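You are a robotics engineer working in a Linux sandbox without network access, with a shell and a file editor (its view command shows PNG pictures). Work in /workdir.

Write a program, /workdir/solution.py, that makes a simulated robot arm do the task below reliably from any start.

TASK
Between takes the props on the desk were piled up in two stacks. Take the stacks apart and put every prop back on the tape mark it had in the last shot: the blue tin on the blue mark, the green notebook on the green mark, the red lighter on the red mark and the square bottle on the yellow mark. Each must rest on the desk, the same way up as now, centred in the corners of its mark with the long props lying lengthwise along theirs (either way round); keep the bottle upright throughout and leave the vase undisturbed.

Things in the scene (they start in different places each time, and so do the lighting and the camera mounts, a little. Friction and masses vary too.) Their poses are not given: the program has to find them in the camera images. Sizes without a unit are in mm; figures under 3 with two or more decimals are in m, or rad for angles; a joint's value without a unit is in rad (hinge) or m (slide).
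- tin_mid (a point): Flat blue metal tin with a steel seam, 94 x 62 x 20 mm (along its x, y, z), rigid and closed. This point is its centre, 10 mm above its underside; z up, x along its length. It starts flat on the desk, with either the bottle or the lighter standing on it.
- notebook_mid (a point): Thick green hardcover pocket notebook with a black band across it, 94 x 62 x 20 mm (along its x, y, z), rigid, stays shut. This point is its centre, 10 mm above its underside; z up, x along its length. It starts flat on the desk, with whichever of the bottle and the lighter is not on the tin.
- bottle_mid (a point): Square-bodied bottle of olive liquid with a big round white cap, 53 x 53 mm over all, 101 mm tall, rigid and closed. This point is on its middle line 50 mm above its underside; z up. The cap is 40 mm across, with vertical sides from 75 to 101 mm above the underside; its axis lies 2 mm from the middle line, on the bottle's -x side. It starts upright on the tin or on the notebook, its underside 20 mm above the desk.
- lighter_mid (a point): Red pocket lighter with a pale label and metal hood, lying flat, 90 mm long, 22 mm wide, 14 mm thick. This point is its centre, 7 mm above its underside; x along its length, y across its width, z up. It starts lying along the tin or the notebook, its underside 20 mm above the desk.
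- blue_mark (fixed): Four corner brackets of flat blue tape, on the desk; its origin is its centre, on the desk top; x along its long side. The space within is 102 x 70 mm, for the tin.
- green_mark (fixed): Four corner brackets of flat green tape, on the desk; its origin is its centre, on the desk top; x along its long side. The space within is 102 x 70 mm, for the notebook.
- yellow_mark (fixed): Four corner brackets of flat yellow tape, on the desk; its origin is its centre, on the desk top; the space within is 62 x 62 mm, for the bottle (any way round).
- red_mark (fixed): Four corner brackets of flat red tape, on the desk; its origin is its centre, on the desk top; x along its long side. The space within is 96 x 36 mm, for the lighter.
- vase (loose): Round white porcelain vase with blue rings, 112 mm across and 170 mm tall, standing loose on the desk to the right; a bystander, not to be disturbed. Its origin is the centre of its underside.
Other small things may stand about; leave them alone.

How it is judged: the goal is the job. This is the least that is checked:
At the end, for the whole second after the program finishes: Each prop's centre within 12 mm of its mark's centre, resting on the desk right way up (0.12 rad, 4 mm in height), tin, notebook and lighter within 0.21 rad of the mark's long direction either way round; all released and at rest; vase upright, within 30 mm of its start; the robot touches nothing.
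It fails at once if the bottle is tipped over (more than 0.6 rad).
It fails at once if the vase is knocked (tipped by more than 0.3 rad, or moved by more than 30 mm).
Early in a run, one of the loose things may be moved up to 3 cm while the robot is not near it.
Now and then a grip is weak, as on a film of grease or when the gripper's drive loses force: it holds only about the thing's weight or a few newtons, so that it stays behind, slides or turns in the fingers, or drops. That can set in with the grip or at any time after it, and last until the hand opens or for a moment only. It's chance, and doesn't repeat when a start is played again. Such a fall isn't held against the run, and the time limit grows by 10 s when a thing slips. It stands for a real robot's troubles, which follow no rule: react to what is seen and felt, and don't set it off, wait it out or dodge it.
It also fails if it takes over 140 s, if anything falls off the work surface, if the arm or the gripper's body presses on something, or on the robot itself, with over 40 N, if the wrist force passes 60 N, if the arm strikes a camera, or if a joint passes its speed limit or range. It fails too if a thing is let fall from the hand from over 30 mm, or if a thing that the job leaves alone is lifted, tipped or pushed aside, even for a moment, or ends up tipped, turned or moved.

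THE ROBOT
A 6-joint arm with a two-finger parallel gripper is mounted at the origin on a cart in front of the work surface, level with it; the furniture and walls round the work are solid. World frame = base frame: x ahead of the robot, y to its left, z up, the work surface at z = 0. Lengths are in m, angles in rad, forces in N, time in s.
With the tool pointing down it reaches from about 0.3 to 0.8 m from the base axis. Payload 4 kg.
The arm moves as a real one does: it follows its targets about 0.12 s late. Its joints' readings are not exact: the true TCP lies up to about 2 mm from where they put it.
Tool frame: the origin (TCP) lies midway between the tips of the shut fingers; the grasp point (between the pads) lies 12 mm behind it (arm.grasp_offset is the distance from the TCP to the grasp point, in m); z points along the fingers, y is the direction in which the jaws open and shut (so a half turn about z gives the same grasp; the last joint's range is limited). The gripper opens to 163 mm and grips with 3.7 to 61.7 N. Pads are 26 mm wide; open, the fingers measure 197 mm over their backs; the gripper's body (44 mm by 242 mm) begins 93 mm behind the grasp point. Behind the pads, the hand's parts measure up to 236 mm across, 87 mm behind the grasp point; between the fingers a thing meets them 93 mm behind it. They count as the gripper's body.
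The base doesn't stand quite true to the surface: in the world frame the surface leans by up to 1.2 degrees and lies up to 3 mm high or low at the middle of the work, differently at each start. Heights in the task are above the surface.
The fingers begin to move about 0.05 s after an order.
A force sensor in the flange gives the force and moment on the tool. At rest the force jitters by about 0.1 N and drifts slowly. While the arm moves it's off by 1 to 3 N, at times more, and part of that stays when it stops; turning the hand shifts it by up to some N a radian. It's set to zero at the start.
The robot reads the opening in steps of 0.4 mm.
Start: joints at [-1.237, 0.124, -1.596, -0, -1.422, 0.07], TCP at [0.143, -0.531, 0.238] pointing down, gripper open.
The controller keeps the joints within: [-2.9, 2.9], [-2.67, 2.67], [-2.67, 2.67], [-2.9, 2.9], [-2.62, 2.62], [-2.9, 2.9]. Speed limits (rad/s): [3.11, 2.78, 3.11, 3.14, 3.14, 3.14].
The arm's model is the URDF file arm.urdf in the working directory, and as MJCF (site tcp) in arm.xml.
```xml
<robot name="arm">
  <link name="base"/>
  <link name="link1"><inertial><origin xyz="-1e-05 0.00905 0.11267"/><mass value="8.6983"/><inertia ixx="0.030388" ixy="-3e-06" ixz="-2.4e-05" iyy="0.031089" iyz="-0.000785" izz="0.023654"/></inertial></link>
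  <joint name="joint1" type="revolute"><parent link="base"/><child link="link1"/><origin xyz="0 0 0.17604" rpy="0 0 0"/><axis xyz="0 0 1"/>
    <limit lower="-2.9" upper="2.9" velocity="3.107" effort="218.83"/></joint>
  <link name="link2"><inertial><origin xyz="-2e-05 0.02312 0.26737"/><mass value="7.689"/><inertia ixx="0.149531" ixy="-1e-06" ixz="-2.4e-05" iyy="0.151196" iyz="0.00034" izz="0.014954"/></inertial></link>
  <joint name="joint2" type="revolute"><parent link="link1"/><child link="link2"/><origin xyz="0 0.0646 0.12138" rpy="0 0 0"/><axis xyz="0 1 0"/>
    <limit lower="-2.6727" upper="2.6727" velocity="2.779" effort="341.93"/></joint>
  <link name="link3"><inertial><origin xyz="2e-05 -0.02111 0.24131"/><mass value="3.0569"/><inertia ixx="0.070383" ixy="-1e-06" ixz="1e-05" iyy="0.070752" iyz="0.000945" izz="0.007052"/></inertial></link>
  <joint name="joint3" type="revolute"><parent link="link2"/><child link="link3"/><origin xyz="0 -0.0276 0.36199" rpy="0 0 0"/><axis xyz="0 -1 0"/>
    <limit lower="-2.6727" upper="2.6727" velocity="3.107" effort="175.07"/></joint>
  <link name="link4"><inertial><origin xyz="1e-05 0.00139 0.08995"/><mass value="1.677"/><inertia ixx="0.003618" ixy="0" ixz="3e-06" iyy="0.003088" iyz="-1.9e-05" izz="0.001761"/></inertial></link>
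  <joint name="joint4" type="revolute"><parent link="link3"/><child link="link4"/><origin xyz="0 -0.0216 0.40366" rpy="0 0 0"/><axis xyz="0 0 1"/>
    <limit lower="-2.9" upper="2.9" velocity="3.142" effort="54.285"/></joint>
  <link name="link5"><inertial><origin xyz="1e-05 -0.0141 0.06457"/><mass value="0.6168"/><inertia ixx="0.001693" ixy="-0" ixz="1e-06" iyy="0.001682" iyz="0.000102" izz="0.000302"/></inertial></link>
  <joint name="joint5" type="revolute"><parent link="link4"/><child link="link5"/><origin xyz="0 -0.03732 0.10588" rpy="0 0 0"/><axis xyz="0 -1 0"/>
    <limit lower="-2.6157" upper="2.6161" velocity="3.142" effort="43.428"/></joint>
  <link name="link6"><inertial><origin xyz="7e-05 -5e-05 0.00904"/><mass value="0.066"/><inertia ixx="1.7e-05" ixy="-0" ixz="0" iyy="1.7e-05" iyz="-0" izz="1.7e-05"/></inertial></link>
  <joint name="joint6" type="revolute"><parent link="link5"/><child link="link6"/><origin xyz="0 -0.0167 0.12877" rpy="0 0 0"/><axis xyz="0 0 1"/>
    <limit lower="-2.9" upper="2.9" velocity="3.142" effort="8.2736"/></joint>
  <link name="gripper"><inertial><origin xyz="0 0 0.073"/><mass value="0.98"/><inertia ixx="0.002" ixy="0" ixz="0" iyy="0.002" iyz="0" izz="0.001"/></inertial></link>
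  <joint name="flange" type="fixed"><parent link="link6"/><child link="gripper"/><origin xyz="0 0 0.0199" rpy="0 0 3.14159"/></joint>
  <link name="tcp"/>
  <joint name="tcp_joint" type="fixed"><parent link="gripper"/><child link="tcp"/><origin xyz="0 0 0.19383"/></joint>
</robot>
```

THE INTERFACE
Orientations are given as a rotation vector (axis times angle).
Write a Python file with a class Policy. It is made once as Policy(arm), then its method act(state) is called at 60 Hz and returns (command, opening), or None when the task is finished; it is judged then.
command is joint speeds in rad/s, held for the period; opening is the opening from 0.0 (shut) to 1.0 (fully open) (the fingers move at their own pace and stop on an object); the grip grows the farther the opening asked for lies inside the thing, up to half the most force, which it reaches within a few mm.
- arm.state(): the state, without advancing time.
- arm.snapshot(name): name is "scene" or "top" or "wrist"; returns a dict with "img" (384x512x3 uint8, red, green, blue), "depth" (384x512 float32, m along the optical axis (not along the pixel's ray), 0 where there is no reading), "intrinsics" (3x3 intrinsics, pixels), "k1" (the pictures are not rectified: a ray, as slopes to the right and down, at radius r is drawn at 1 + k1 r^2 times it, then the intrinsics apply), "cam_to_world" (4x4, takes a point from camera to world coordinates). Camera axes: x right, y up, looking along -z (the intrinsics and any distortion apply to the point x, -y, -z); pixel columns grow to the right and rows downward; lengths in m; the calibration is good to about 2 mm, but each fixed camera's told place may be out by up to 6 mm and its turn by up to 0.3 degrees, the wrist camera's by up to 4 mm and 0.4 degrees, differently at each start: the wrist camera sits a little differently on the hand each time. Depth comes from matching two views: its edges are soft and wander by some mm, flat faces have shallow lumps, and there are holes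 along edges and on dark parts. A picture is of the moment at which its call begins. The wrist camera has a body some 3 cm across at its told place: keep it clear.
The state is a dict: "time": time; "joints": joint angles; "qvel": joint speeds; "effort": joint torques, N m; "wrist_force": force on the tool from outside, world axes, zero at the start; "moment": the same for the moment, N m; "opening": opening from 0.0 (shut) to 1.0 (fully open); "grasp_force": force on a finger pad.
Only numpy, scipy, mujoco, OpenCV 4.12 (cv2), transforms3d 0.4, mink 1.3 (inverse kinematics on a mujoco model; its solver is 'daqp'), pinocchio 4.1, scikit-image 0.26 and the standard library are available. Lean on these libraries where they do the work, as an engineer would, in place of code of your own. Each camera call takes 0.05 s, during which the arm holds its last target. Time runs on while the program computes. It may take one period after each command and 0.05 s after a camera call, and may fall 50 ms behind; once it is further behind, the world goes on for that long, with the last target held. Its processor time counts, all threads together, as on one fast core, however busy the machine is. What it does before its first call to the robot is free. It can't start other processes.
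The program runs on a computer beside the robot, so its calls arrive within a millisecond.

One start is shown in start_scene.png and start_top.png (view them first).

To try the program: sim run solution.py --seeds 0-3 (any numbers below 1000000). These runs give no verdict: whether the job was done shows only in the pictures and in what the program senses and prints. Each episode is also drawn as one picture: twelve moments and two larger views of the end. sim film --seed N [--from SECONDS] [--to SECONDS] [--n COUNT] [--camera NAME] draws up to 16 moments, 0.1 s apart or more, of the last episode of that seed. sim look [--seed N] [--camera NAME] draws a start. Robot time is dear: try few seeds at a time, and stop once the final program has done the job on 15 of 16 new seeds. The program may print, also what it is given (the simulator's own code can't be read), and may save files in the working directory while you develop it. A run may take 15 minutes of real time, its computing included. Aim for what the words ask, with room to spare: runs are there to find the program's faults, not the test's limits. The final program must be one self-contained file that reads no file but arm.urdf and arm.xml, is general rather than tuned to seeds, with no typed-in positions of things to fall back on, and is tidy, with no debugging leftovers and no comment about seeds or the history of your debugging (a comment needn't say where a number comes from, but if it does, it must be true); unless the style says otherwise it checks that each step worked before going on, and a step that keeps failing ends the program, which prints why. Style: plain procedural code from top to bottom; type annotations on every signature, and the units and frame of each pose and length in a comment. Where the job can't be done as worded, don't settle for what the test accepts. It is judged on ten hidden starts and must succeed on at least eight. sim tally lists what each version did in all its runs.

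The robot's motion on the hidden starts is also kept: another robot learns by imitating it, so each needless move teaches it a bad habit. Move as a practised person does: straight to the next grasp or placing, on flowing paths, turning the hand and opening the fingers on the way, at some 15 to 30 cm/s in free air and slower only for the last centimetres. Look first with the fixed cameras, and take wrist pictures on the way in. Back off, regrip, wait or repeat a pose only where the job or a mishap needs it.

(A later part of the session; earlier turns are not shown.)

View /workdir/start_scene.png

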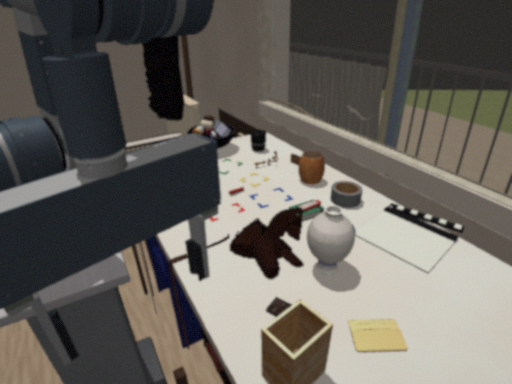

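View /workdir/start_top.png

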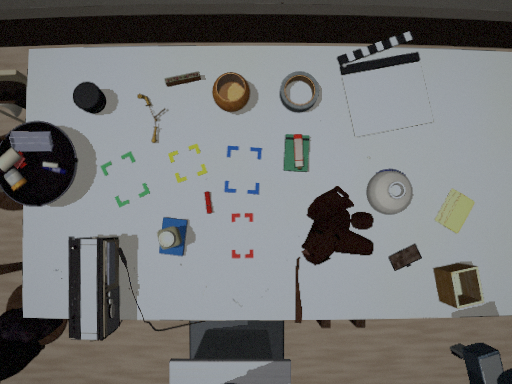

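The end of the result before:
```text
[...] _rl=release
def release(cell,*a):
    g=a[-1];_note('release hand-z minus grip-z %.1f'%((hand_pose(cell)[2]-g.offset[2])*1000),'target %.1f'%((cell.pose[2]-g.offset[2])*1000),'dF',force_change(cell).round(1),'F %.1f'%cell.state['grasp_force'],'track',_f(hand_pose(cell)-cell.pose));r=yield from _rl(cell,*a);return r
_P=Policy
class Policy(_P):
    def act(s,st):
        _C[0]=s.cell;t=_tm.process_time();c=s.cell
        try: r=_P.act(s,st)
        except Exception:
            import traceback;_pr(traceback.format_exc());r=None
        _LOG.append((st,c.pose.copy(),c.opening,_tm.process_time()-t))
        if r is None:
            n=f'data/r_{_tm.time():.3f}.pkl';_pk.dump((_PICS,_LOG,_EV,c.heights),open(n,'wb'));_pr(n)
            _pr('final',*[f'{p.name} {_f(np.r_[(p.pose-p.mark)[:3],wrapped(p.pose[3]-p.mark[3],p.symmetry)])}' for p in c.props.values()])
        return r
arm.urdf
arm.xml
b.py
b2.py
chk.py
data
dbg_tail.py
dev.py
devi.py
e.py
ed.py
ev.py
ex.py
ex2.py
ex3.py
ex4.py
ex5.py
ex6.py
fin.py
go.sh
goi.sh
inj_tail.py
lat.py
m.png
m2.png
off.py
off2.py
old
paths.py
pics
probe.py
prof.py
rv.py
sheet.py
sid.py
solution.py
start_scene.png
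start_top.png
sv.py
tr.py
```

```bash
cd /workdir && cat -n solution.py | sed -n 283,394p
```

```bash
cd /workdir && cat -n solution.py | sed -n 640,950p
```

```bash
cd /workdir && cat -n solution.py | sed -n 950,1300p; awk 'length>110{print NR": "length}' solution.py
```

```text
   283	def top_view(cell: Cell) -> View:
   284	    """Take a top picture. The first one sets up the desk frame."""
   285	    picture, points = snapshot(cell, "top")
   286	    if not cell.top_desk.any():
   287	        cell.top_desk = plane_frame(desk_plane(points, picture["cam_to_world"]), REACH_CENTRE[:3])
   288	        cell.desk = cell.top_desk.copy()
   289	    camera = np.linalg.inv(matrix(cell.top_desk)) @ picture["cam_to_world"]
   290	    tool = np.linalg.inv(matrix(cell.desk)) @ tool_in_world(cell)
   291	    return make_view(cell, picture, points, camera, tool, close_up=False)
   292	
   293	
   294	def wrist_view(cell: Cell) -> View:
   295	    """Take a wrist picture and correct the desk's height under the hand by it."""
   296	    picture, points = snapshot(cell, "wrist")
   297	    tool = np.linalg.inv(matrix(cell.desk)) @ tool_in_world(cell, cell.picture_age)
   298	    camera = tool @ np.linalg.inv(tool_in_world(cell)) @ picture["cam_to_world"]
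   299	    camera[:3, 3] -= tool[:3, :3] @ cell.mount_error
   300	    plane = desk_plane(points, camera)
   301	    cell.desk[2] += plane @ [tool[0, 3], tool[1, 3], 1.0]
   302	    levelled = np.linalg.inv(matrix(plane_frame(plane, tool[:3, 3])))
   303	    return make_view(cell, picture, points, levelled @ camera, levelled @ tool, close_up=True)
   304	
   305	
   306	def project(view: View, points: Array) -> Array:
   307	    """Pixel column and row for an image of points (m, desk frame)."""
   308	    x, y, z = cv2.split(transformed(points.astype(np.float32), np.linalg.inv(view.camera)))
   309	    depth = np.maximum(-z, 0.01)
   310	    x, y = x / depth, -y / depth
   311	    scale = 1 + np.float32(view.k1) * np.minimum(x * x + y * y, 2.0)
   312	    k = view.intrinsics.astype(np.float32)
   313	    return cv2.merge([k[0, 0] * x * scale + k[0, 2], k[1, 1] * y * scale + k[1, 2]])
   314	
   315	
   316	def patch_at(view: View, centre: Array, half: int, step: float) -> tuple[Array, Array]:
   317	    """Colour (desk = 1) and height (m) seen through a level square round the point `centre`
   318	    (m, desk frame). It has `half` pixels of `step` m each way; columns run along x and rows along y."""
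   319	    span = np.arange(-half, half + 1, dtype=np.float32) * np.float32(step)
   320	    x, y = np.meshgrid(span + np.float32(centre[0]), span + np.float32(centre[1]))
   321	    pixels = project(view, cv2.merge([x, y, np.full_like(x, centre[2])]))
   322	    colour = cv2.remap(view.image, pixels, None, cv2.INTER_LINEAR)
   323	    height = cv2.remap(view.height, pixels, None, cv2.INTER_LINEAR, borderValue=np.nan)
   324	    return colour / view.white.astype(np.float32), height
   325	
   326	
   327	def tint(colour: Array, name: str) -> Array:
   328	    """How strongly pixels show the named colour: 0 for grey, about 0.5 for tape."""
   329	    red, green, blue = cv2.split(colour)
   330	    if name == "yellow":
   331	        excess = np.minimum(red, green) - blue
   332	    else:
   333	        channels = {"red": red, "green": green, "blue": blue}
   334	        excess = channels.pop(name) - np.maximum(*channels.values())
   335	    return excess / ((red + green + blue) / 3 + 0.1)
   336	
   337	
   338	# ---------------------------------------------------------------- finding marks and props
   339	
   340	
   341	def make_template(inside: Callable[[Array, Array], Array]) -> Template:
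   342	    """Sample points with weights that add up to 1 on a shape and to -1 on a band round it.
   343	    The fine ones hug its outline. `inside` takes |x| and |y| in m."""
   344	    shape = inside(*(np.indices((80, 80)) + 0.5) * FINE).astype(np.uint8)  # one quarter of it
   345	    i, j = (80 * qmc.Halton(2, scramble=False).random(6000)).T
   346	    depth, gap = (
   347	        FINE * cv2.distanceTransform(mask, cv2.DIST_L2, 5)[i.astype(int), j.astype(int)]
   348	        for mask in (shape, 1 - shape)
   349	    )
   350	    template = {}
   351	    for step, inward, outward, count in ((FINE, 0.0035, 0.0035, 80), (COARSE, 1.0, 0.0075, 28)):
   352	        rows = []
   353	        for sign, region in ((1, (depth > 0) & (depth < inward)), (-1, (gap > 0) & (gap < outward))):
   354	            xy = FINE * np.c_[i, j][region][:count]
   355	            quarter = np.c_[xy, np.full(len(xy), sign / len(xy) / 4)]
   356	            rows += [quarter * [flip_x, flip_y, 1] for flip_x in (1, -1) for flip_y in (1, -1)]
   357	        template[step] = np.concatenate(rows).astype(np.float32)
   358	    return template
   359	
   360	
   361	def make_templates(props: dict[str, Prop]) -> dict[str, Template]:
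   362	    """Templates of the props' top faces, by name, and of their marks, by colour."""
   363	    templates = {}
   364	    for prop in props.values():
   365	        a, b = np.array(prop.size[:2]) / 2
   366	        if prop.name == "bottle":
   367	            templates[prop.name] = make_template(lambda x, y: np.hypot(x, y) < CAP_RADIUS)
   368	        else:
   369	            templates[prop.name] = make_template(lambda x, y: (x < a) & (y < b))
   370	        a, b = np.array(prop.space) / 2 + TAPE_WIDTH
   371	        templates[prop.tape] = make_template(
   372	            lambda x, y: (np.minimum(a - x, b - y) > 0)
   373	            & (np.minimum(a - x, b - y) < TAPE_WIDTH)
   374	            & (np.maximum(a - x, b - y) < prop.bracket)
   375	        )
   376	    return templates
   377	
   378	
   379	def best_fit(
   380	    view: View, template: Template, evidence: Evidence, guess: Array, radius: float, turn: float, step: float
   381	) -> tuple[Array, float]:
   382	    """Try a template at every `step` m within `radius` m, and within `turn` rad, of the pose
   383	    `guess`, whose z is the height of the shape. Returns the best pose and the share of the shape
   384	    seen there, which is 0 if the picture speaks against it."""
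   385	    points, slack = template[step], round(radius / step)
   386	    half = slack + int(np.hypot(*template[COARSE][:, :2].T).max() / step) + 3
   387	    votes = evidence(*patch_at(view, guess, half, step))
   388	    if (votes > 0).sum() * step**2 < 2e-4:
   389	        return guess, 0.0
   390	
   391	    def cells(xy: Array, yaw: float) -> Array:
   392	        return (np.rint(turned(xy, yaw) / step).astype(int) + half) @ [1, len(votes)]
   393	
   394	    yaw_step = 0.03 if step == FINE else 0.1  # rad
```

```text
   640	
   641	
   642	def look_for(cell: Cell, prop: Prop) -> View | None:
   643	    """Take a wrist picture and find the prop near its last known pose. None if it is not there."""
   644	    view = wrist_view(cell)
   645	    align_with_marks(cell, view)
   646	    pose, seen = find_prop(view, prop, prop.pose, 0.045, 0.5)
   647	    if seen < 0.4:
   648	        return None
   649	    prop.pose = pose
   650	    return view
   651	
   652	
   653	def held_face(view: View, hand: Array, prop: Prop, grip: Grip) -> tuple[float, float] | None:
   654	    """Height (m, hand z) between the pads and pitch (rad) of the held prop's top face."""
   655	    points = view.points[::2, ::2][np.abs(view.height[::2, ::2] - hand[2] - 0.01) < 0.035]
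   656	    points = np.c_[turned(points[:, :2] - hand[:2], -hand[3]), points[:, 2] - hand[2]]  # m, hand frame
   657	    x, y, z = points.T
   658	    between = (np.abs(y) < grip.width / 2 - 0.005) & (np.abs(x) < (0.014 if prop.name == "bottle" else 0.025))
   659	    between &= z > -0.012
   660	    if between.sum() < 30:
   661	        return None
   662	    plane = fit_plane(points[between], (0.03, 0.006, 0.003))
   663	    return plane[2], np.arctan(plane[0])
   664	
   665	
   666	def look_at_load(cell: Cell, prop: Prop, grip: Grip) -> float:
   667	    """Take a wrist picture while carrying and correct the grip by how the prop sits in the hand.
   668	    Returns how far (m) it hangs lower at one end for having turned between the pads."""
   669	    view = wrist_view(cell)
   670	    align_with_marks(cell, view)
   671	    hand = hand_pose(cell, cell.picture_age)
   672	    held = relative(grip.offset, np.zeros(4))  # pose of the prop in the hand frame
   673	    face = held_face(view, hand, prop, grip)
   674	    if face is None:
   675	        return 0.0
   676	    held[2] = face[0] - prop.size[2]
   677	    droop = abs(np.sin(face[1])) * float(load_box(prop, grip)[0, 2])
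   678	    if droop < 0.008 and prop.name == "bottle":
   679	        cap, seen = find_cap(view, prop, compose(hand, held), 0.015)
   680	        body = fit_bottle_body(view, compose(hand, relative(hand, cap) * [1, 0, 1, 1]))
   681	        if seen > 0.5 and body is not None:
   682	            held = relative(hand, body)
   683	    elif droop < 0.008:
   684	        pose, seen = find_flat_prop(view, prop, compose(hand, held), 0.03, 0.0)
   685	        if seen > 0.5:
   686	            held[0] = relative(hand, pose)[0]
   687	    grip.offset = relative(held, np.zeros(4))
   688	    return droop
   689	
   690	
   691	# ---------------------------------------------------------------- planning
   692	
   693	
   694	def obstacles(cell: Cell, poses: dict[str, Array]) -> Array:
   695	    """Top points (m, desk xyz) of all in the height map and of the named props at these poses."""
   696	    i, j = np.nonzero(cell.heights > 0.005)
   697	    columns = [np.c_[MAP_CORNER + (np.c_[i, j] + 0.5) * MAP_CELL, cell.heights[i, j] + 0.003]]
   698	    for name, pose in poses.items():
   699	        length, width, height = cell.props[name].size
   700	        xy = np.mgrid[-0.5:0.5:12j, -0.5:0.5:9j].reshape(2, -1).T * [length, width]
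   701	        columns.append(np.c_[pose[:2] + turned(xy, pose[3]), np.full(len(xy), pose[2] + height)])
   702	    return np.concatenate(columns).astype(np.float32)
   703	
   704	
   705	def hand_boxes(opening: float, fingers_from: float) -> Array:
   706	    """Rows of centre x, y, half size x, y and underside z (m, hand frame) for the hand's parts.
   707	    The fingers fill |y| from `fingers_from` to their backs at this opening (both in m)."""
   708	    back = opening / 2 + 0.017
   709	    centre, half = (back + fingers_from) / 2, (back - fingers_from) / 2
   710	    return np.array(
   711	        [
   712	            [0.0, centre, 0.013, half, 0.0],  # fingers
   713	            [0.0, -centre, 0.013, half, 0.0],
   714	            [0.0, 0.0, 0.022, opening / 2 + 0.037, 0.098],  # their carriages
   715	            [0.0, 0.0, 0.022, 0.121, 0.104],  # body
   716	            [0.055, -0.022, 0.04, 0.022, 0.15],  # camera
   717	        ],
   718	        np.float32,
   719	    )
   720	
   721	
   722	def load_box(prop: Prop, grip: Grip) -> Array:
   723	    """The held prop as a row like those of hand_boxes."""
   724	    held = relative(grip.offset, np.zeros(4))
   725	    c, s = abs(np.cos(held[3])), abs(np.sin(held[3]))
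   726	    half = np.array([[c, s], [s, c]]) @ prop.size[:2] / 2
   727	    return np.array([[*held[:2], *half, held[2]]], np.float32)
   728	
   729	
   730	def side_gaps(pose: Array, boxes: Array, points: Array) -> tuple[Array, Array]:
   731	    """For the hand at `pose`: level distance (m) from each box to each of the points near it,
   732	    and the TCP height (m) at which that box's underside would be level with the point."""
   733	    dx, dy = points[:, 0] - np.float32(pose[0]), points[:, 1] - np.float32(pose[1])
   734	    near = dx * dx + dy * dy < 0.15**2
   735	    dx, dy = dx[near], dy[near]
   736	    c, s = np.float32(np.cos(pose[3])), np.float32(np.sin(pose[3]))
   737	    gap_x = np.maximum(np.abs(c * dx + s * dy - boxes[:, :1]) - boxes[:, 2:3], 0)
   738	    gap_y = np.maximum(np.abs(c * dy - s * dx - boxes[:, 1:2]) - boxes[:, 3:4], 0)
   739	    return np.sqrt(gap_x * gap_x + gap_y * gap_y), points[near, 2] - boxes[:, 4:]
   740	
   741	
   742	def clearance(pose: Array, boxes: Array, points: Array) -> float:
   743	    """Least distance (m) from the boxes, with the hand at `pose`, to the obstacles."""
   744	    gaps, levels = side_gaps(pose, boxes, points)
   745	    return float(np.sqrt((gaps**2 + np.maximum(pose[2] - levels, 0) ** 2).min(initial=1.0)))
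   746	
   747	
   748	def crowding(pose: Array, opening: float, points: Array) -> float:
   749	    """Cost, in m of travel, of working at `pose` this close to things; infinite if touching."""
   750	    room = clearance(pose, hand_boxes(opening, opening / 2 - OPEN_GAP), points)
   751	    return 2.0 * max(1 - room / WORKING_MARGIN, 0) ** 2 if room > 0.001 else np.inf
   752	
   753	
   754	def near_points(points: Array, pose: Array, radius: float) -> Array:
   755	    """The points within `radius` m of the pose, along desk x and y."""
   756	    return points[(np.abs(points[:, 0] - pose[0]) < radius) & (np.abs(points[:, 1] - pose[1]) < radius)]
   757	
   758	
   759	def possible_grips(prop: Prop) -> list[Grip]:
   760	    """Ways of holding a prop; each can also be taken with the hand turned half round."""
   761	    length, width, height = prop.size
   762	    if prop.name == "bottle":
   763	        turns = np.arange(6) * np.pi / 6
   764	        return [Grip(np.r_[prop.handle, height - 0.021, turn], 2 * CAP_RADIUS, 0.0) for turn in turns]
   765	    lighter = prop.name == "lighter"
   766	    z = 0.005 if lighter else 0.006
   767	    grips = [Grip(np.array([x, 0, z, 0]), width, 25 * abs(x)) for x in (0, -0.01, 0.01, -0.02, 0.02)]
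   768	    return grips + [Grip(np.array([0, 0, z, np.pi / 2]), length, 0.45 if lighter else 0.12)]
   769	
   770	
   771	def equivalent_poses(pose: Array, period: float, yaw: float) -> list[Array]:
   772	    """The two poses that differ from `pose` by whole periods of turn and are nearest `yaw`."""
   773	    first = yaw + wrapped(pose[3] - yaw, period)
   774	    return [np.r_[pose[:3], angle] for angle in (first, first - np.copysign(period, first - yaw))]
   775	
   776	
   777	def turning_cost(start: Array, end: Array) -> float:
   778	    """Travel (m) that turning adds to a move between two poses, and a little for ending far from
   779	    the wrist's middle position; infinite beyond its range."""
   780	    distance = np.linalg.norm(end[:2] - start[:2])
   781	    twist = abs(end[3] - np.arctan2(end[1], end[0]))  # rad
   782	    if twist > WRIST_TURN:
   783	        return np.inf
   784	    return np.hypot(distance, TURN_LEVER * (end[3] - start[3])) - distance + 0.03 * twist
   785	
   786	
   787	def choose_placing(prop: Prop, grip: Grip, start: Array, points: Array) -> tuple[float, Array]:
   788	    """Cost (m) and hand pose of the best way to hold the prop on its mark, from pose `start`."""
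   789	    marks = equivalent_poses(prop.mark, prop.symmetry, start[3] - grip.offset[3])
   790	    poses = [compose(mark, grip.offset) for mark in marks]
   791	    costs = [turning_cost(start, pose) + crowding(pose, grip.width + 2 * RELEASE_GAP, points) for pose in poses]
   792	    return min(costs), poses[int(np.argmin(costs))]
   793	
   794	
   795	def choose_grip(prop: Prop, start: Array, points: Array) -> tuple[float, Grip | None]:
   796	    """Cost (m) and grip of the best way to move a prop, with the hand coming from pose `start`."""
   797	    at_prop, at_mark = near_points(points, prop.pose, 0.16), near_points(points, prop.mark, 0.16)
   798	    best_cost, best = np.inf, None
   799	    for grip in possible_grips(prop):
   800	        for pose in equivalent_poses(compose(prop.pose, grip.offset), np.pi, start[3]):
   801	            cost = grip.cost + turning_cost(start, pose)
   802	            if cost < best_cost:
   803	                choice = Grip(np.r_[grip.offset[:3], pose[3] - prop.pose[3]], grip.width, grip.cost)
   804	                cost += crowding(pose, grip.width + 2 * OPEN_GAP, at_prop)
   805	                cost += choose_placing(prop, choice, pose, at_mark)[0]
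   806	                if cost < best_cost:
   807	                    best_cost, best = cost, choice
   808	    return best_cost, best
   809	
   810	
   811	def other_poses(cell: Cell, prop: Prop, placed: tuple[str, ...] = ()) -> dict[str, Array]:
   812	    """Poses of the other props, supposing those named in `placed` to be on their marks."""
   813	    return {n: p.mark if n in placed else p.pose for n, p in cell.props.items() if p is not prop}
   814	
   815	
   816	def overlap(first: Prop, first_pose: Array, second: Prop, second_pose: Array) -> bool:
   817	    """Whether the two props' footprints overlap at these poses."""
   818	    rectangles = [
   819	        (tuple(1000 * pose[:2]), tuple(1000 * np.array(prop.size[:2])), np.degrees(pose[3]))
   820	        for prop, pose in ((first, first_pose), (second, second_pose))
   821	    ]
   822	    return cv2.rotatedRectangleIntersection(*rectangles)[0] != cv2.INTERSECT_NONE
   823	
   824	
   825	def is_blocked(cell: Cell, prop: Prop, others: dict[str, Array]) -> bool:
   826	    """Whether another prop, at its pose in `others`, lies on this one or on its mark."""
   827	    return any(
   828	        overlap(prop, prop.mark, cell.props[name], pose)
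   829	        or (pose[2] > prop.pose[2] + 0.004 and overlap(prop, prop.pose, cell.props[name], pose))
   830	        for name, pose in others.items()
   831	    )
   832	
   833	
   834	def is_home(prop: Prop) -> bool:
   835	    return (
   836	        np.linalg.norm(prop.pose[:2] - prop.mark[:2]) < PLACE_TOLERANCE
   837	        and prop.pose[2] < 0.004
   838	        and abs(wrapped(prop.pose[3] - prop.mark[3], prop.symmetry)) < YAW_TOLERANCE
   839	    )
   840	
   841	
   842	def choose_next(cell: Cell, names: list[str]) -> Prop:
   843	    """The first prop in the order that has least travel and leaves the hand most room."""
   844	    costs: dict[tuple[str, tuple[str, ...]], float] = {}  # m, by prop and props moved before it
   845	    totals = {}
   846	    for order in itertools.permutations(names):
   847	        total, position = 0.0, cell.pose[:2]
   848	        for count, name in enumerate(order):
   849	            prop, key = cell.props[name], (name, tuple(sorted(order[:count])))
   850	            if key not in costs:
   851	                others = other_poses(cell, prop, key[1])
   852	                blocked = is_blocked(cell, prop, others)
   853	                costs[key] = np.inf if blocked else min(choose_grip(prop, REACH_CENTRE, obstacles(cell, others))[0], 9.0)
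   854	                bottle = others.get("bottle")
   855	                if bottle is not None:
   856	                    # Keeping clear of the tall bottle lengthens a carry that passes it.
   857	                    line = np.linspace(prop.pose[:2], prop.mark[:2], 10)
   858	                    costs[key] += 2 * max(0.1 - np.linalg.norm(line - bottle[:2], axis=1).min(), 0)
   859	            total += costs[key] + np.linalg.norm(prop.pose[:2] - position)
   860	            position = prop.mark[:2]
   861	            if total == np.inf:
   862	                break
   863	        totals[order] = total
   864	    order = min(totals, key=totals.get)
   865	    if totals[order] == np.inf:
   866	        raise JobError("the props block each other's marks")
   867	    return cell.props[order[0]]
   868	
   869	
   870	def upper_hull(heights: Array) -> Array:
   871	    """The taut line over evenly spaced heights (m)."""
   872	    hull, last = heights.copy(), 0
   873	    while last < len(heights) - 1:
   874	        slopes = (heights[last + 1 :] - heights[last]) / np.arange(1, len(heights) - last)
   875	        count = int(slopes.argmax()) + 1
   876	        hull[last : last + count + 1] = np.linspace(heights[last], heights[last + count], count + 1)
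   877	        last += count
   878	    return hull
   879	
   880	
   881	def travel(poses: Array) -> Array:
   882	    """Distance (m) from the first to each of the poses along them, turning included."""
   883	    return np.r_[0, np.cumsum(np.linalg.norm(np.diff(poses, axis=0) * [1, 1, 1, TURN_LEVER], axis=1))]
   884	
   885	
   886	def resampled(poses: Array, along: Array, at: Array) -> Array:
   887	    return np.column_stack([np.interp(at, along, column) for column in poses.T])
   888	
   889	
   890	def plan_route(start: Array, goal: Array, boxes: Array, points: Array, ends: tuple[float, float]) -> Array:
   891	    """Poses that lead straight up, over or round the obstacles, and straight down to `goal`.
   892	    `ends` are the least TCP heights (m) at which the level part begins and ends."""
   893	    span = goal - start
   894	    points = near_points(points, (start + goal) / 2, np.abs(span[:2]).max() / 2 + 0.22)
   895	    share = np.linspace(0, 1, int(travel(np.array([start, goal]))[-1] / 0.02) + 3)
   896	    sideways = np.array([-span[1], span[0], 0, 0]) / max(np.linalg.norm(span[:2]), 0.1)
   897	    best_cost, best = np.inf, None
   898	    for bow in (0.0, 0.04, -0.04, 0.08, -0.08, 0.12, -0.12):  # m
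   899	        poses = start + np.outer(share, span) + np.outer(4 * bow * share * (1 - share), sideways)
   900	        poses[:, 2] = np.linspace(*ends, len(poses))
   901	        if travel(np.vstack([start, poses, goal]))[-1] + 0.02 > best_cost:
   902	            continue
   903	        floor = poses[:, 2].copy()
   904	        for index, pose in enumerate(poses):
   905	            gaps, levels = side_gaps(pose, boxes, points)
   906	            floor[index] = max(floor[index], levels[gaps < PASSING_MARGIN].max(initial=-1) + PASSING_MARGIN)
   907	        climb = (floor - poses[:, 2]).max()
   908	        poses[:, 2] = upper_hull(floor)
   909	        route = np.vstack([start, poses, goal])
   910	        cost = travel(route)[-1] + 1.5 * max(climb - 0.02, 0)
   911	        if cost < best_cost:
   912	            best_cost, best = cost, route
   913	    return best
   914	
   915	
   916	def timed_path(route: Array, rounding: float) -> Array:
   917	    """One pose per period along the route, with its corners rounded over `rounding` m."""
   918	    along = travel(route)
   919	    poses = resampled(route, along, np.linspace(0, along[-1], int(along[-1] / 0.001) + 2))
   920	    half = min(int(rounding / 0.002), len(poses) - 1)
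   921	    padded = np.pad(poses, ((half, half), (0, 0)), mode="reflect", reflect_type="odd")
   922	    poses = uniform_filter1d(padded, 2 * half + 1, axis=0)[half : half + len(poses)]
   923	    along = travel(poses)
   924	    left = along[-1] - along
   925	    speed = np.sqrt(CREEP_SPEED**2 + 2 * ACCELERATION * np.minimum(along, left))
   926	    speed = np.minimum(speed, np.minimum(CREEP_SPEED + left / TAPER, CRUISE_SPEED))
   927	    times = np.r_[0, np.cumsum(2 * np.diff(along) / (speed[1:] + speed[:-1]))]
   928	    path = resampled(poses, times, np.arange(-2, times[-1] / PERIOD + 1) * PERIOD)
   929	    return gaussian_filter1d(path, 1.5, axis=0, mode="nearest")
   930	
   931	
   932	def bent(path: Array, shift: Array, height: float) -> Array:
   933	    """The path eased over by the pose `shift` before it sinks below `height` m."""
   934	    count = min(max(int((path[:, 2] > height).sum()), 12), len(path))
   935	    share = np.minimum(np.arange(1, len(path) + 1) / count, 1)
   936	    return path + np.outer(share**2 * (3 - 2 * share), shift)
   937	
   938	
   939	def share_in_sight(pose: Array, opening: float, points: Array) -> float:
   940	    """Share of the points (m, desk frame) that the hand at `pose`, this far open (m), does not
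   941	    hide from the wrist camera."""
   942	    rays = np.c_[turned(points[:, :2] - pose[:2], -pose[3]), points[:, 2] - pose[2]] - CAMERA_PLACE
   943	    hidden = np.zeros(len(points), bool)
   944	    for face in (-0.013, 0.013):  # m, hand x of the fingers' sides
   945	        _, y, z = (CAMERA_PLACE + rays * ((face - CAMERA_PLACE[0]) / np.minimum(rays[:, :1], -1e-6))).T
   946	        hidden |= (z > -0.003) & (np.abs(np.abs(y) - opening / 2 - 0.0085) < 0.012) | (z > 0.1)
   947	    return 1 - hidden.mean()
   948	
   949	
   950	def best_look(path: Array, prop: Prop, opening: float) -> int:
```

```text
   950	def best_look(path: Array, prop: Prop, opening: float) -> int:
   951	    """Index on a path to the prop at which to take its picture: as soon as the hand is near and
   952	    hides little of it, and while there is still room to change course."""
   953	    top = prop.pose[2] + prop.size[2]  # m
   954	    xy = np.mgrid[-0.5:0.5:5j, -0.5:0.5:5j].reshape(2, -1).T * prop.size[:2]
   955	    face = np.c_[prop.pose[:2] + turned(xy, prop.pose[3]), np.full(len(xy), top - 0.005)]
   956	    high = path[:, 2] >= min(top + 0.04, path[:, 2].max())
   957	    last = int(np.flatnonzero(high)[-1])
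   958	    near = np.linalg.norm(path[:, :2] - path[-1, :2], axis=1) < 0.05
   959	    indices = range(min(int((near & high).argmax()), last), last + 1, 2)
   960	    shares = [min(share_in_sight(path[max(i - LAG, 0)], opening, face), 0.8) for i in indices]
   961	    return indices[int(np.argmax(shares))]
   962	
   963	
   964	# ---------------------------------------------------------------- moving
   965	
   966	
   967	def step_to(cell: Cell, pose: Array, halting: bool = False) -> Steps[None]:
   968	    """Send the hand's target to `pose` in one period. While the arm is slow, a trim works off
   969	    what its joints lag through friction; `halting` drops the trim."""
   970	    cell.velocity, cell.pose = (pose - cell.pose) / PERIOD, pose.copy()
   971	    cell.eased_desk[0] += 0.2 * (cell.desk - cell.eased_desk[0])
   972	    cell.eased_desk[1] += 0.2 * (cell.eased_desk[0] - cell.eased_desk[1])
   973	    tool = np.eye(4)  # tool to desk
   974	    tool[:3, :3] = Rotation.from_euler("xz", [np.pi, pose[3]]).as_matrix()
   975	    tool[:3, 3] = pose[:3]
   976	    cell.task.set_target(mink.SE3.from_matrix(matrix(cell.eased_desk[1]) @ tool))
   977	    speeds = mink.solve_ik(cell.joints, [cell.task], PERIOD, "daqp", 1e-6, limits=cell.limits)
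   978	    cell.joints.integrate_inplace(speeds, PERIOD)
   979	    if halting:
   980	        trim_speeds = -0.4 * cell.trim / PERIOD
   981	        cell.targets = [cell.joints.q] * 2 * LAG
   982	    elif np.abs(cell.targets[-1] - cell.targets[-2 * LAG]).max() < 0.025:
   983	        error = np.mean(cell.targets[-LAG - 3 : -LAG + 2], axis=0) - cell.state["joints"]
   984	        trim_speeds = 4 * np.clip(error, -0.004, 0.004) - 0.5 * cell.trim
   985	    else:
   986	        trim_speeds = -4 * cell.trim
   987	    cell.trim = cell.trim + trim_speeds * PERIOD
   988	    cell.targets.append(cell.joints.q)
   989	    yield speeds + trim_speeds, float(np.clip(cell.opening / FULL_OPENING, 0, 1))
   990	    cell.forces.append(cell.state["wrist_force"])
   991	
   992	
   993	def force_change(cell: Cell) -> Array:
   994	    """How the wrist force (N, world axes) differs from that of the past half second."""
   995	    return cell.forces[-1] - np.median(cell.forces[-36:], axis=0)
   996	
   997	
   998	def bumped(cell: Cell) -> bool:
   999	    return np.linalg.norm(force_change(cell)) > BUMP_FORCE
  1000	
  1001	
  1002	def follow(cell: Cell, path: Array, stop: Callable[[], bool]) -> Steps[bool]:
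  1003	    """Follow the path's poses, one per period. Returns False as soon as `stop` says so."""
  1004	    for pose in path:
  1005	        yield from step_to(cell, pose)
  1006	        if stop():
  1007	            return False
  1008	    return True
  1009	
  1010	
  1011	def halt(cell: Cell) -> Steps[None]:
  1012	    """Bring the target back to where the hand is, so that the arm stops pressing on."""
  1013	    for pose in np.linspace(cell.pose, hand_pose(cell), 4)[1:]:
  1014	        yield from step_to(cell, pose, halting=True)
  1015	
  1016	
  1017	def brake(cell: Cell) -> Steps[None]:
  1018	    """Come to rest: gently in free air, at once if the hand has met something."""
  1019	    if bumped(cell):
  1020	        yield from halt(cell)
  1021	        cell.forces = cell.forces[-1:]
  1022	        return
  1023	    velocity = cell.velocity.copy()
  1024	    for share in np.linspace(1, 0, 9)[1:]:
  1025	        yield from step_to(cell, cell.pose + share * velocity * PERIOD)
  1026	
  1027	
  1028	def with_creep(path: Array) -> Array:
  1029	    """The path, run on straight down for a second at creeping speed."""
  1030	    return np.vstack([path, path[-1] - np.outer(np.arange(1, 61), [0, 0, CREEP_SPEED * PERIOD, 0])])
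  1031	
  1032	
  1033	def move_jaws(cell: Cell, opening: float) -> Steps[None]:
  1034	    """Ask for an opening (m) and hold still until the fingers are there or have stopped."""
  1035	    cell.opening = opening
  1036	    widths = []
  1037	    for _ in range(60):
  1038	        yield from step_to(cell, cell.pose, halting=True)
  1039	        widths.append(jaw_width(cell))
  1040	        stopped = np.ptp(widths[-3:]) < 0.0005 and (len(widths) > 12 or cell.state["grasp_force"] > FIRM_GRIP)
  1041	        if abs(widths[-1] - opening) < 0.002 or (stopped and len(widths) > 2 and opening < widths[-1]):
  1042	            break
  1043	    cell.forces = cell.forces[-1:]
  1044	
  1045	
  1046	def rise_to(cell: Cell, height: float) -> Steps[None]:
  1047	    """Lift the hand straight up to this TCP height (m)."""
  1048	    if height > cell.pose[2] + 0.002:
  1049	        route = np.array([cell.pose, np.r_[cell.pose[:2], height, cell.pose[3]]])
  1050	        yield from follow(cell, timed_path(route, 0.0), lambda: False)
  1051	
  1052	
  1053	def empty_path(cell: Cell, goal: Array, opening: float, height: float) -> tuple[Array, float]:
  1054	    """Path for the empty hand, which comes down on `goal` from at least `height` m, and the TCP
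  1055	    height (m) above which the fingers are clear of what they start beside."""
  1056	    points = obstacles(cell, {name: prop.pose for name, prop in cell.props.items()})
  1057	    boxes = hand_boxes(max(opening, cell.opening), 0.0)
  1058	    gaps, levels = side_gaps(cell.pose, boxes[:2], points)
  1059	    clear = levels[gaps < PASSING_MARGIN].max(initial=0.0)
  1060	    route = plan_route(cell.pose, goal, boxes, points, (max(cell.pose[2], clear + 0.04), height))
  1061	    return timed_path(route, 0.075), clear
  1062	
  1063	
  1064	def follow_empty(cell: Cell, path: Array, opening: float, clear: float) -> Steps[bool]:
  1065	    """Follow a path, going over to `opening` (m) once the TCP is above `clear` m."""
  1066	    for pose in path:
  1067	        if pose[2] > clear + 0.02:
  1068	            cell.opening = opening
  1069	        yield from step_to(cell, pose)
  1070	        if bumped(cell):
  1071	            return False
  1072	    return True
  1073	
  1074	
  1075	# ---------------------------------------------------------------- the job
  1076	
  1077	
  1078	def search(cell: Cell, prop: Prop) -> Steps[None]:
  1079	    """Find a prop that is not where it should be, from above the place where it last was."""
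  1080	    prop.pose[2] = min(prop.pose[2], cell.props["tin"].size[2])
  1081	    for height, radius in ((prop.size[2] + 0.07, 0.1), (0.24, 0.2)):  # m: of the TCP, searched
  1082	        goal = np.r_[prop.pose[:2], max(height, cell.pose[2]), cell.pose[3]]
  1083	        opening = max(cell.opening, prop.size[1] + 2 * OPEN_GAP)
  1084	        path, clear = empty_path(cell, goal, opening, goal[2])
  1085	        yield from follow_empty(cell, path, opening, clear)
  1086	        view = wrist_view(cell)
  1087	        align_with_marks(cell, view)
  1088	        guesses = [np.r_[prop.pose[:2], z, prop.pose[3]] for z in (0.0, cell.props["tin"].size[2])]
  1089	        pose, seen = max((find_prop(view, prop, g, radius, np.pi / 2) for g in guesses), key=lambda f: f[1])
  1090	        if seen > 0.45:
  1091	            prop.pose = pose
  1092	            look_round(cell, view, prop)
  1093	            return
  1094	    raise JobError(f"the {prop.name} is not to be found the right way up")
  1095	
  1096	
  1097	def descend(cell: Cell, path: Array) -> Steps[bool]:
  1098	    """Follow a path until the hand is down at its end. False if the hand meets something."""
  1099	    end = path[-1, 2]  # m
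  1100	    yield from follow(cell, with_creep(path), lambda: bumped(cell) or hand_pose(cell)[2] < end + 0.0015)
  1101	    return not bumped(cell)
  1102	
  1103	
  1104	def has_room(cell: Cell, prop: Prop, grip: Grip) -> bool:
  1105	    """Whether the grip still suits the prop's pose and the height map, or none suits them better."""
  1106	    points = obstacles(cell, other_poses(cell, prop))
  1107	    pose = compose(prop.pose, grip.offset)
  1108	    cost = grip.cost + crowding(pose, grip.width + 2 * OPEN_GAP, points)
  1109	    cost += choose_placing(prop, grip, pose, points)[0]
  1110	    return cost < 1.0 or cost < choose_grip(prop, pose, points)[0] + 0.5
  1111	
  1112	
  1113	def approach(cell: Cell, prop: Prop) -> Steps[Grip | None]:
  1114	    """Bring the open fingers round the prop, looking on the way in. None if that fell through."""
  1115	    grip = choose_grip(prop, cell.pose, obstacles(cell, other_poses(cell, prop)))[1]
  1116	    if grip is None:
  1117	        print(f"There seems to be no room for the hand at the {prop.name} or its mark; looking closer.")
  1118	        yield from search(cell, prop)
  1119	        return None
  1120	    goal, opening = compose(prop.pose, grip.offset), grip.width + 2 * OPEN_GAP
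  1121	    if (np.abs(relative(goal, cell.pose)) < [0.015, 0.006, 0.012, 0.15]).all():
  1122	        # The fingers are round the prop already.
  1123	        cell.opening = opening
  1124	        yield from follow(cell, np.linspace(cell.pose, goal, 20), lambda: False)
  1125	        yield from follow(cell, np.tile(goal, (LAG, 1)), lambda: False)
  1126	        return grip
  1127	    top = prop.pose[2] + prop.size[2]  # m
  1128	    path, clear = empty_path(cell, goal, opening, top + 0.06)
  1129	    look = best_look(path, prop, opening)
  1130	    if (yield from follow_empty(cell, path[:look], opening, clear)):
  1131	        view = look_for(cell, prop)
  1132	        if view is None:
  1133	            print(f"The {prop.name} is not where it was; looking for it.")
  1134	            yield from brake(cell)
  1135	            yield from search(cell, prop)
  1136	            return None
  1137	        look_round(cell, view, prop)
  1138	        if prop.name == "bottle":
  1139	            grip.offset = np.r_[prop.handle, grip.offset[2], goal[3] - prop.pose[3]]
  1140	        if is_home(prop) or not has_room(cell, prop, grip):
  1141	            print(f"The {prop.name} does not lie as it seemed; planning again.")
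  1142	            yield from brake(cell)
  1143	            return None
  1144	        cell.opening = opening
  1145	        if (yield from descend(cell, bent(path[look:], compose(prop.pose, grip.offset) - goal, top + 0.012))):
  1146	            return grip
  1147	    print(f"The hand met something on the way to the {prop.name}.")
  1148	    yield from brake(cell)
  1149	    yield from rise_to(cell, top + 0.06)
  1150	    yield from search(cell, prop)
  1151	    return None
  1152	
  1153	
  1154	def grasp(cell: Cell, prop: Prop, grip: Grip) -> Steps[bool]:
  1155	    """Close the fingers and check that they hold the prop; they open again if not."""
  1156	    cell.opening = grip.width - SQUEEZE
  1157	    yield from halt(cell)
  1158	    look_for(cell, prop)
  1159	    yield from move_jaws(cell, cell.opening)
  1160	    if abs(jaw_width(cell) - grip.width) > 0.005 or cell.state["grasp_force"] < FIRM_GRIP:
  1161	        print(f"The grip on the {prop.name} is poor; taking it again.")
  1162	        yield from move_jaws(cell, grip.width + 2 * OPEN_GAP)
  1163	        return False
  1164	    # The pads centre the part between them and square a flat prop; along them it stays put.
  1165	    held = relative(hand_pose(cell), prop.pose)  # pose of the prop in the hand frame
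  1166	    if prop.name == "bottle":
  1167	        held[1] = -turned(prop.handle, held[3])[1]
  1168	    else:
  1169	        held[[1, 3]] = relative(grip.offset, np.zeros(4))[[1, 3]]
  1170	    grip.offset = relative(held, np.zeros(4))
  1171	    return True
  1172	
  1173	
  1174	def is_lost(cell: Cell, width: float) -> bool:
  1175	    """Whether the fingers, which held something `width` m wide, have closed on nothing."""
  1176	    return jaw_width(cell) < width - 0.001 and cell.state["grasp_force"] < 1
  1177	
  1178	
  1179	def lower(cell: Cell, path: Array, width: float) -> Steps[bool]:
  1180	    """Follow the end of a carry, which should bring the prop, `width` m wide, onto the desk.
  1181	    Returns whether it is down, or will be by the time the fingers can open."""
  1182	    end, height = path[-1, 2], hand_pose(cell)[2]  # m
  1183	    summit, weakened = path[:, 2].argmax(), False
  1184	    for index, pose in enumerate(with_creep(path)):
  1185	        landing = index > summit and pose[2] < end + 0.02
  1186	        # After a dip in the grip's force the prop may hang lower than it was seen to.
  1187	        weakened = weakened or cell.state["grasp_force"] < FIRM_GRIP
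  1188	        if landing and weakened:
  1189	            pose[2] = max(pose[2], cell.pose[2] - 2 * CREEP_SPEED * PERIOD)
  1190	        yield from step_to(cell, pose)
  1191	        before, height = height, hand_pose(cell)[2]
  1192	        if is_lost(cell, width):
  1193	            return False
  1194	        arriving = height + FINGER_DELAY / PERIOD * min(height - before, 0) < end + 0.0005
  1195	        touched = force_change(cell)[2] > TOUCH_FORCE
  1196	        if landing and (arriving and height < end + 0.005 or touched and height < end + 0.025):
  1197	            return True
  1198	        if bumped(cell):
  1199	            return False
  1200	    return True
  1201	
  1202	
  1203	def carry_once(cell: Cell, prop: Prop, grip: Grip, width: float) -> Steps[bool]:
  1204	    """Carry the prop, `width` m wide, to its mark, looking on the way in, and lower it.
  1205	    Returns whether it is down."""
  1206	    points = obstacles(cell, other_poses(cell, prop))
  1207	    goal = choose_placing(prop, grip, cell.pose, points)[1]
  1208	    turn = goal[3] - grip.offset[3] - prop.mark[3]  # rad, of the prop on its mark
  1209	    boxes = np.vstack([hand_boxes(grip.width, 0.0), load_box(prop, grip)])
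  1210	    route = plan_route(cell.pose, goal, boxes, points, (cell.pose[2] + 0.038, goal[2] + 0.04))
  1211	    path = timed_path(route, 0.06)
  1212	    near = np.linalg.norm(path[:, :2] - goal[:2], axis=1) < 0.035
  1213	    look = int((near & (path[:, 2] > goal[2] + 0.03)).argmax())
  1214	    if not (yield from follow(cell, path[:look], lambda: is_lost(cell, width) or bumped(cell))):
  1215	        return False
  1216	    droop = look_at_load(cell, prop, grip)
  1217	    shift = compose(prop.mark + [0, 0, droop, turn], grip.offset) - goal
  1218	    return (yield from lower(cell, bent(path[look:], shift, goal[2] + 0.015), width))
  1219	
  1220	
  1221	def carry(cell: Cell, prop: Prop, grip: Grip) -> Steps[bool]:
  1222	    """Bring the held prop down on its mark. Returns False if it slips out of the fingers."""
  1223	    width = jaw_width(cell)
  1224	    for _ in range(3):
  1225	        down = yield from carry_once(cell, prop, grip, width)
  1226	        prop.pose = compose(hand_pose(cell), relative(grip.offset, np.zeros(4)))
  1227	        if down:
  1228	            prop.pose[2] = 0.0
  1229	            return True
  1230	        yield from brake(cell)
  1231	        if is_lost(cell, width):
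  1232	            print(f"The {prop.name} slipped out of the fingers.")
  1233	            return False
  1234	        print(f"The hand met something while carrying the {prop.name}; going higher.")
  1235	    raise JobError(f"the way to the {prop.tape} mark is blocked")
  1236	
  1237	
  1238	def release(cell: Cell, grip: Grip) -> Steps[None]:
  1239	    """Stop on the spot while the fingers open."""
  1240	    cell.opening = grip.width + 2 * RELEASE_GAP
  1241	    yield from halt(cell)
  1242	    yield from move_jaws(cell, cell.opening)
  1243	
  1244	
  1245	def move_prop(cell: Cell, prop: Prop) -> Steps[None]:
  1246	    """One try at moving a prop to its mark. Afterwards its pose is the one last seen."""
  1247	    grip = yield from approach(cell, prop)
  1248	    if grip is None:
  1249	        return
  1250	    gripped = yield from grasp(cell, prop, grip)
  1251	    if gripped:
  1252	        if not (yield from carry(cell, prop, grip)):
  1253	            yield from search(cell, prop)
  1254	            return
  1255	        yield from release(cell, grip)
  1256	    view = look_for(cell, prop)
  1257	    if view is None:
  1258	        yield from search(cell, prop)
  1259	    else:
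  1260	        look_round(cell, view, prop)
  1261	    if gripped and not is_home(prop):
  1262	        print(f"The {prop.name} is not square on its mark; placing it again.")
  1263	
  1264	
  1265	def final_check(cell: Cell) -> Steps[None]:
  1266	    """Lift the hand clear and see from the top camera whether a prop has left its mark."""
  1267	    yield from rise_to(cell, cell.pose[2] + 0.07)
  1268	    view = top_view(cell)
  1269	    for prop in cell.props.values():
  1270	        note_if_moved(view, prop)
  1271	
  1272	
  1273	def run(cell: Cell) -> Steps[None]:
  1274	    """The whole job."""
  1275	    cell.joints.update(cell.state["joints"])
  1276	    cell.pose = hand_pose(cell)
  1277	    cell.targets = [cell.joints.q] * 2 * LAG
  1278	    cell.forces.append(cell.state["wrist_force"])
  1279	    try:
  1280	        calibrate_wrist_camera(cell)
  1281	        survey(cell)
  1282	        while astray := [name for name, prop in cell.props.items() if not is_home(prop)]:
  1283	            prop = choose_next(cell, astray)
  1284	            if prop.tries == MAX_TRIES:
  1285	                raise JobError(f"the {prop.name} is not on its mark after {MAX_TRIES} tries")
  1286	            prop.tries += 1
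  1287	            yield from move_prop(cell, prop)
  1288	            if all(is_home(each) for each in cell.props.values()):
  1289	                yield from final_check(cell)
  1290	        print("All four props are on their marks.")
  1291	    except JobError as error:
  1292	        print(f"Stopping: {error}.")
  1293	        yield from brake(cell)
  1294	
  1295	
  1296	def make_props() -> dict[str, Prop]:
  1297	    props = [
  1298	        Prop("tin", (0.094, 0.062, 0.020), "blue", (0.102, 0.070), 0.031, np.pi),
  1299	        Prop("notebook", (0.094, 0.062, 0.020), "green", (0.102, 0.070), 0.031, np.pi),
  1300	        Prop("lighter", (0.090, 0.022, 0.014), "red", (0.096, 0.036), 0.022, np.pi),
398: 120
403: 112
629: 118
791: 112
853: 121
```

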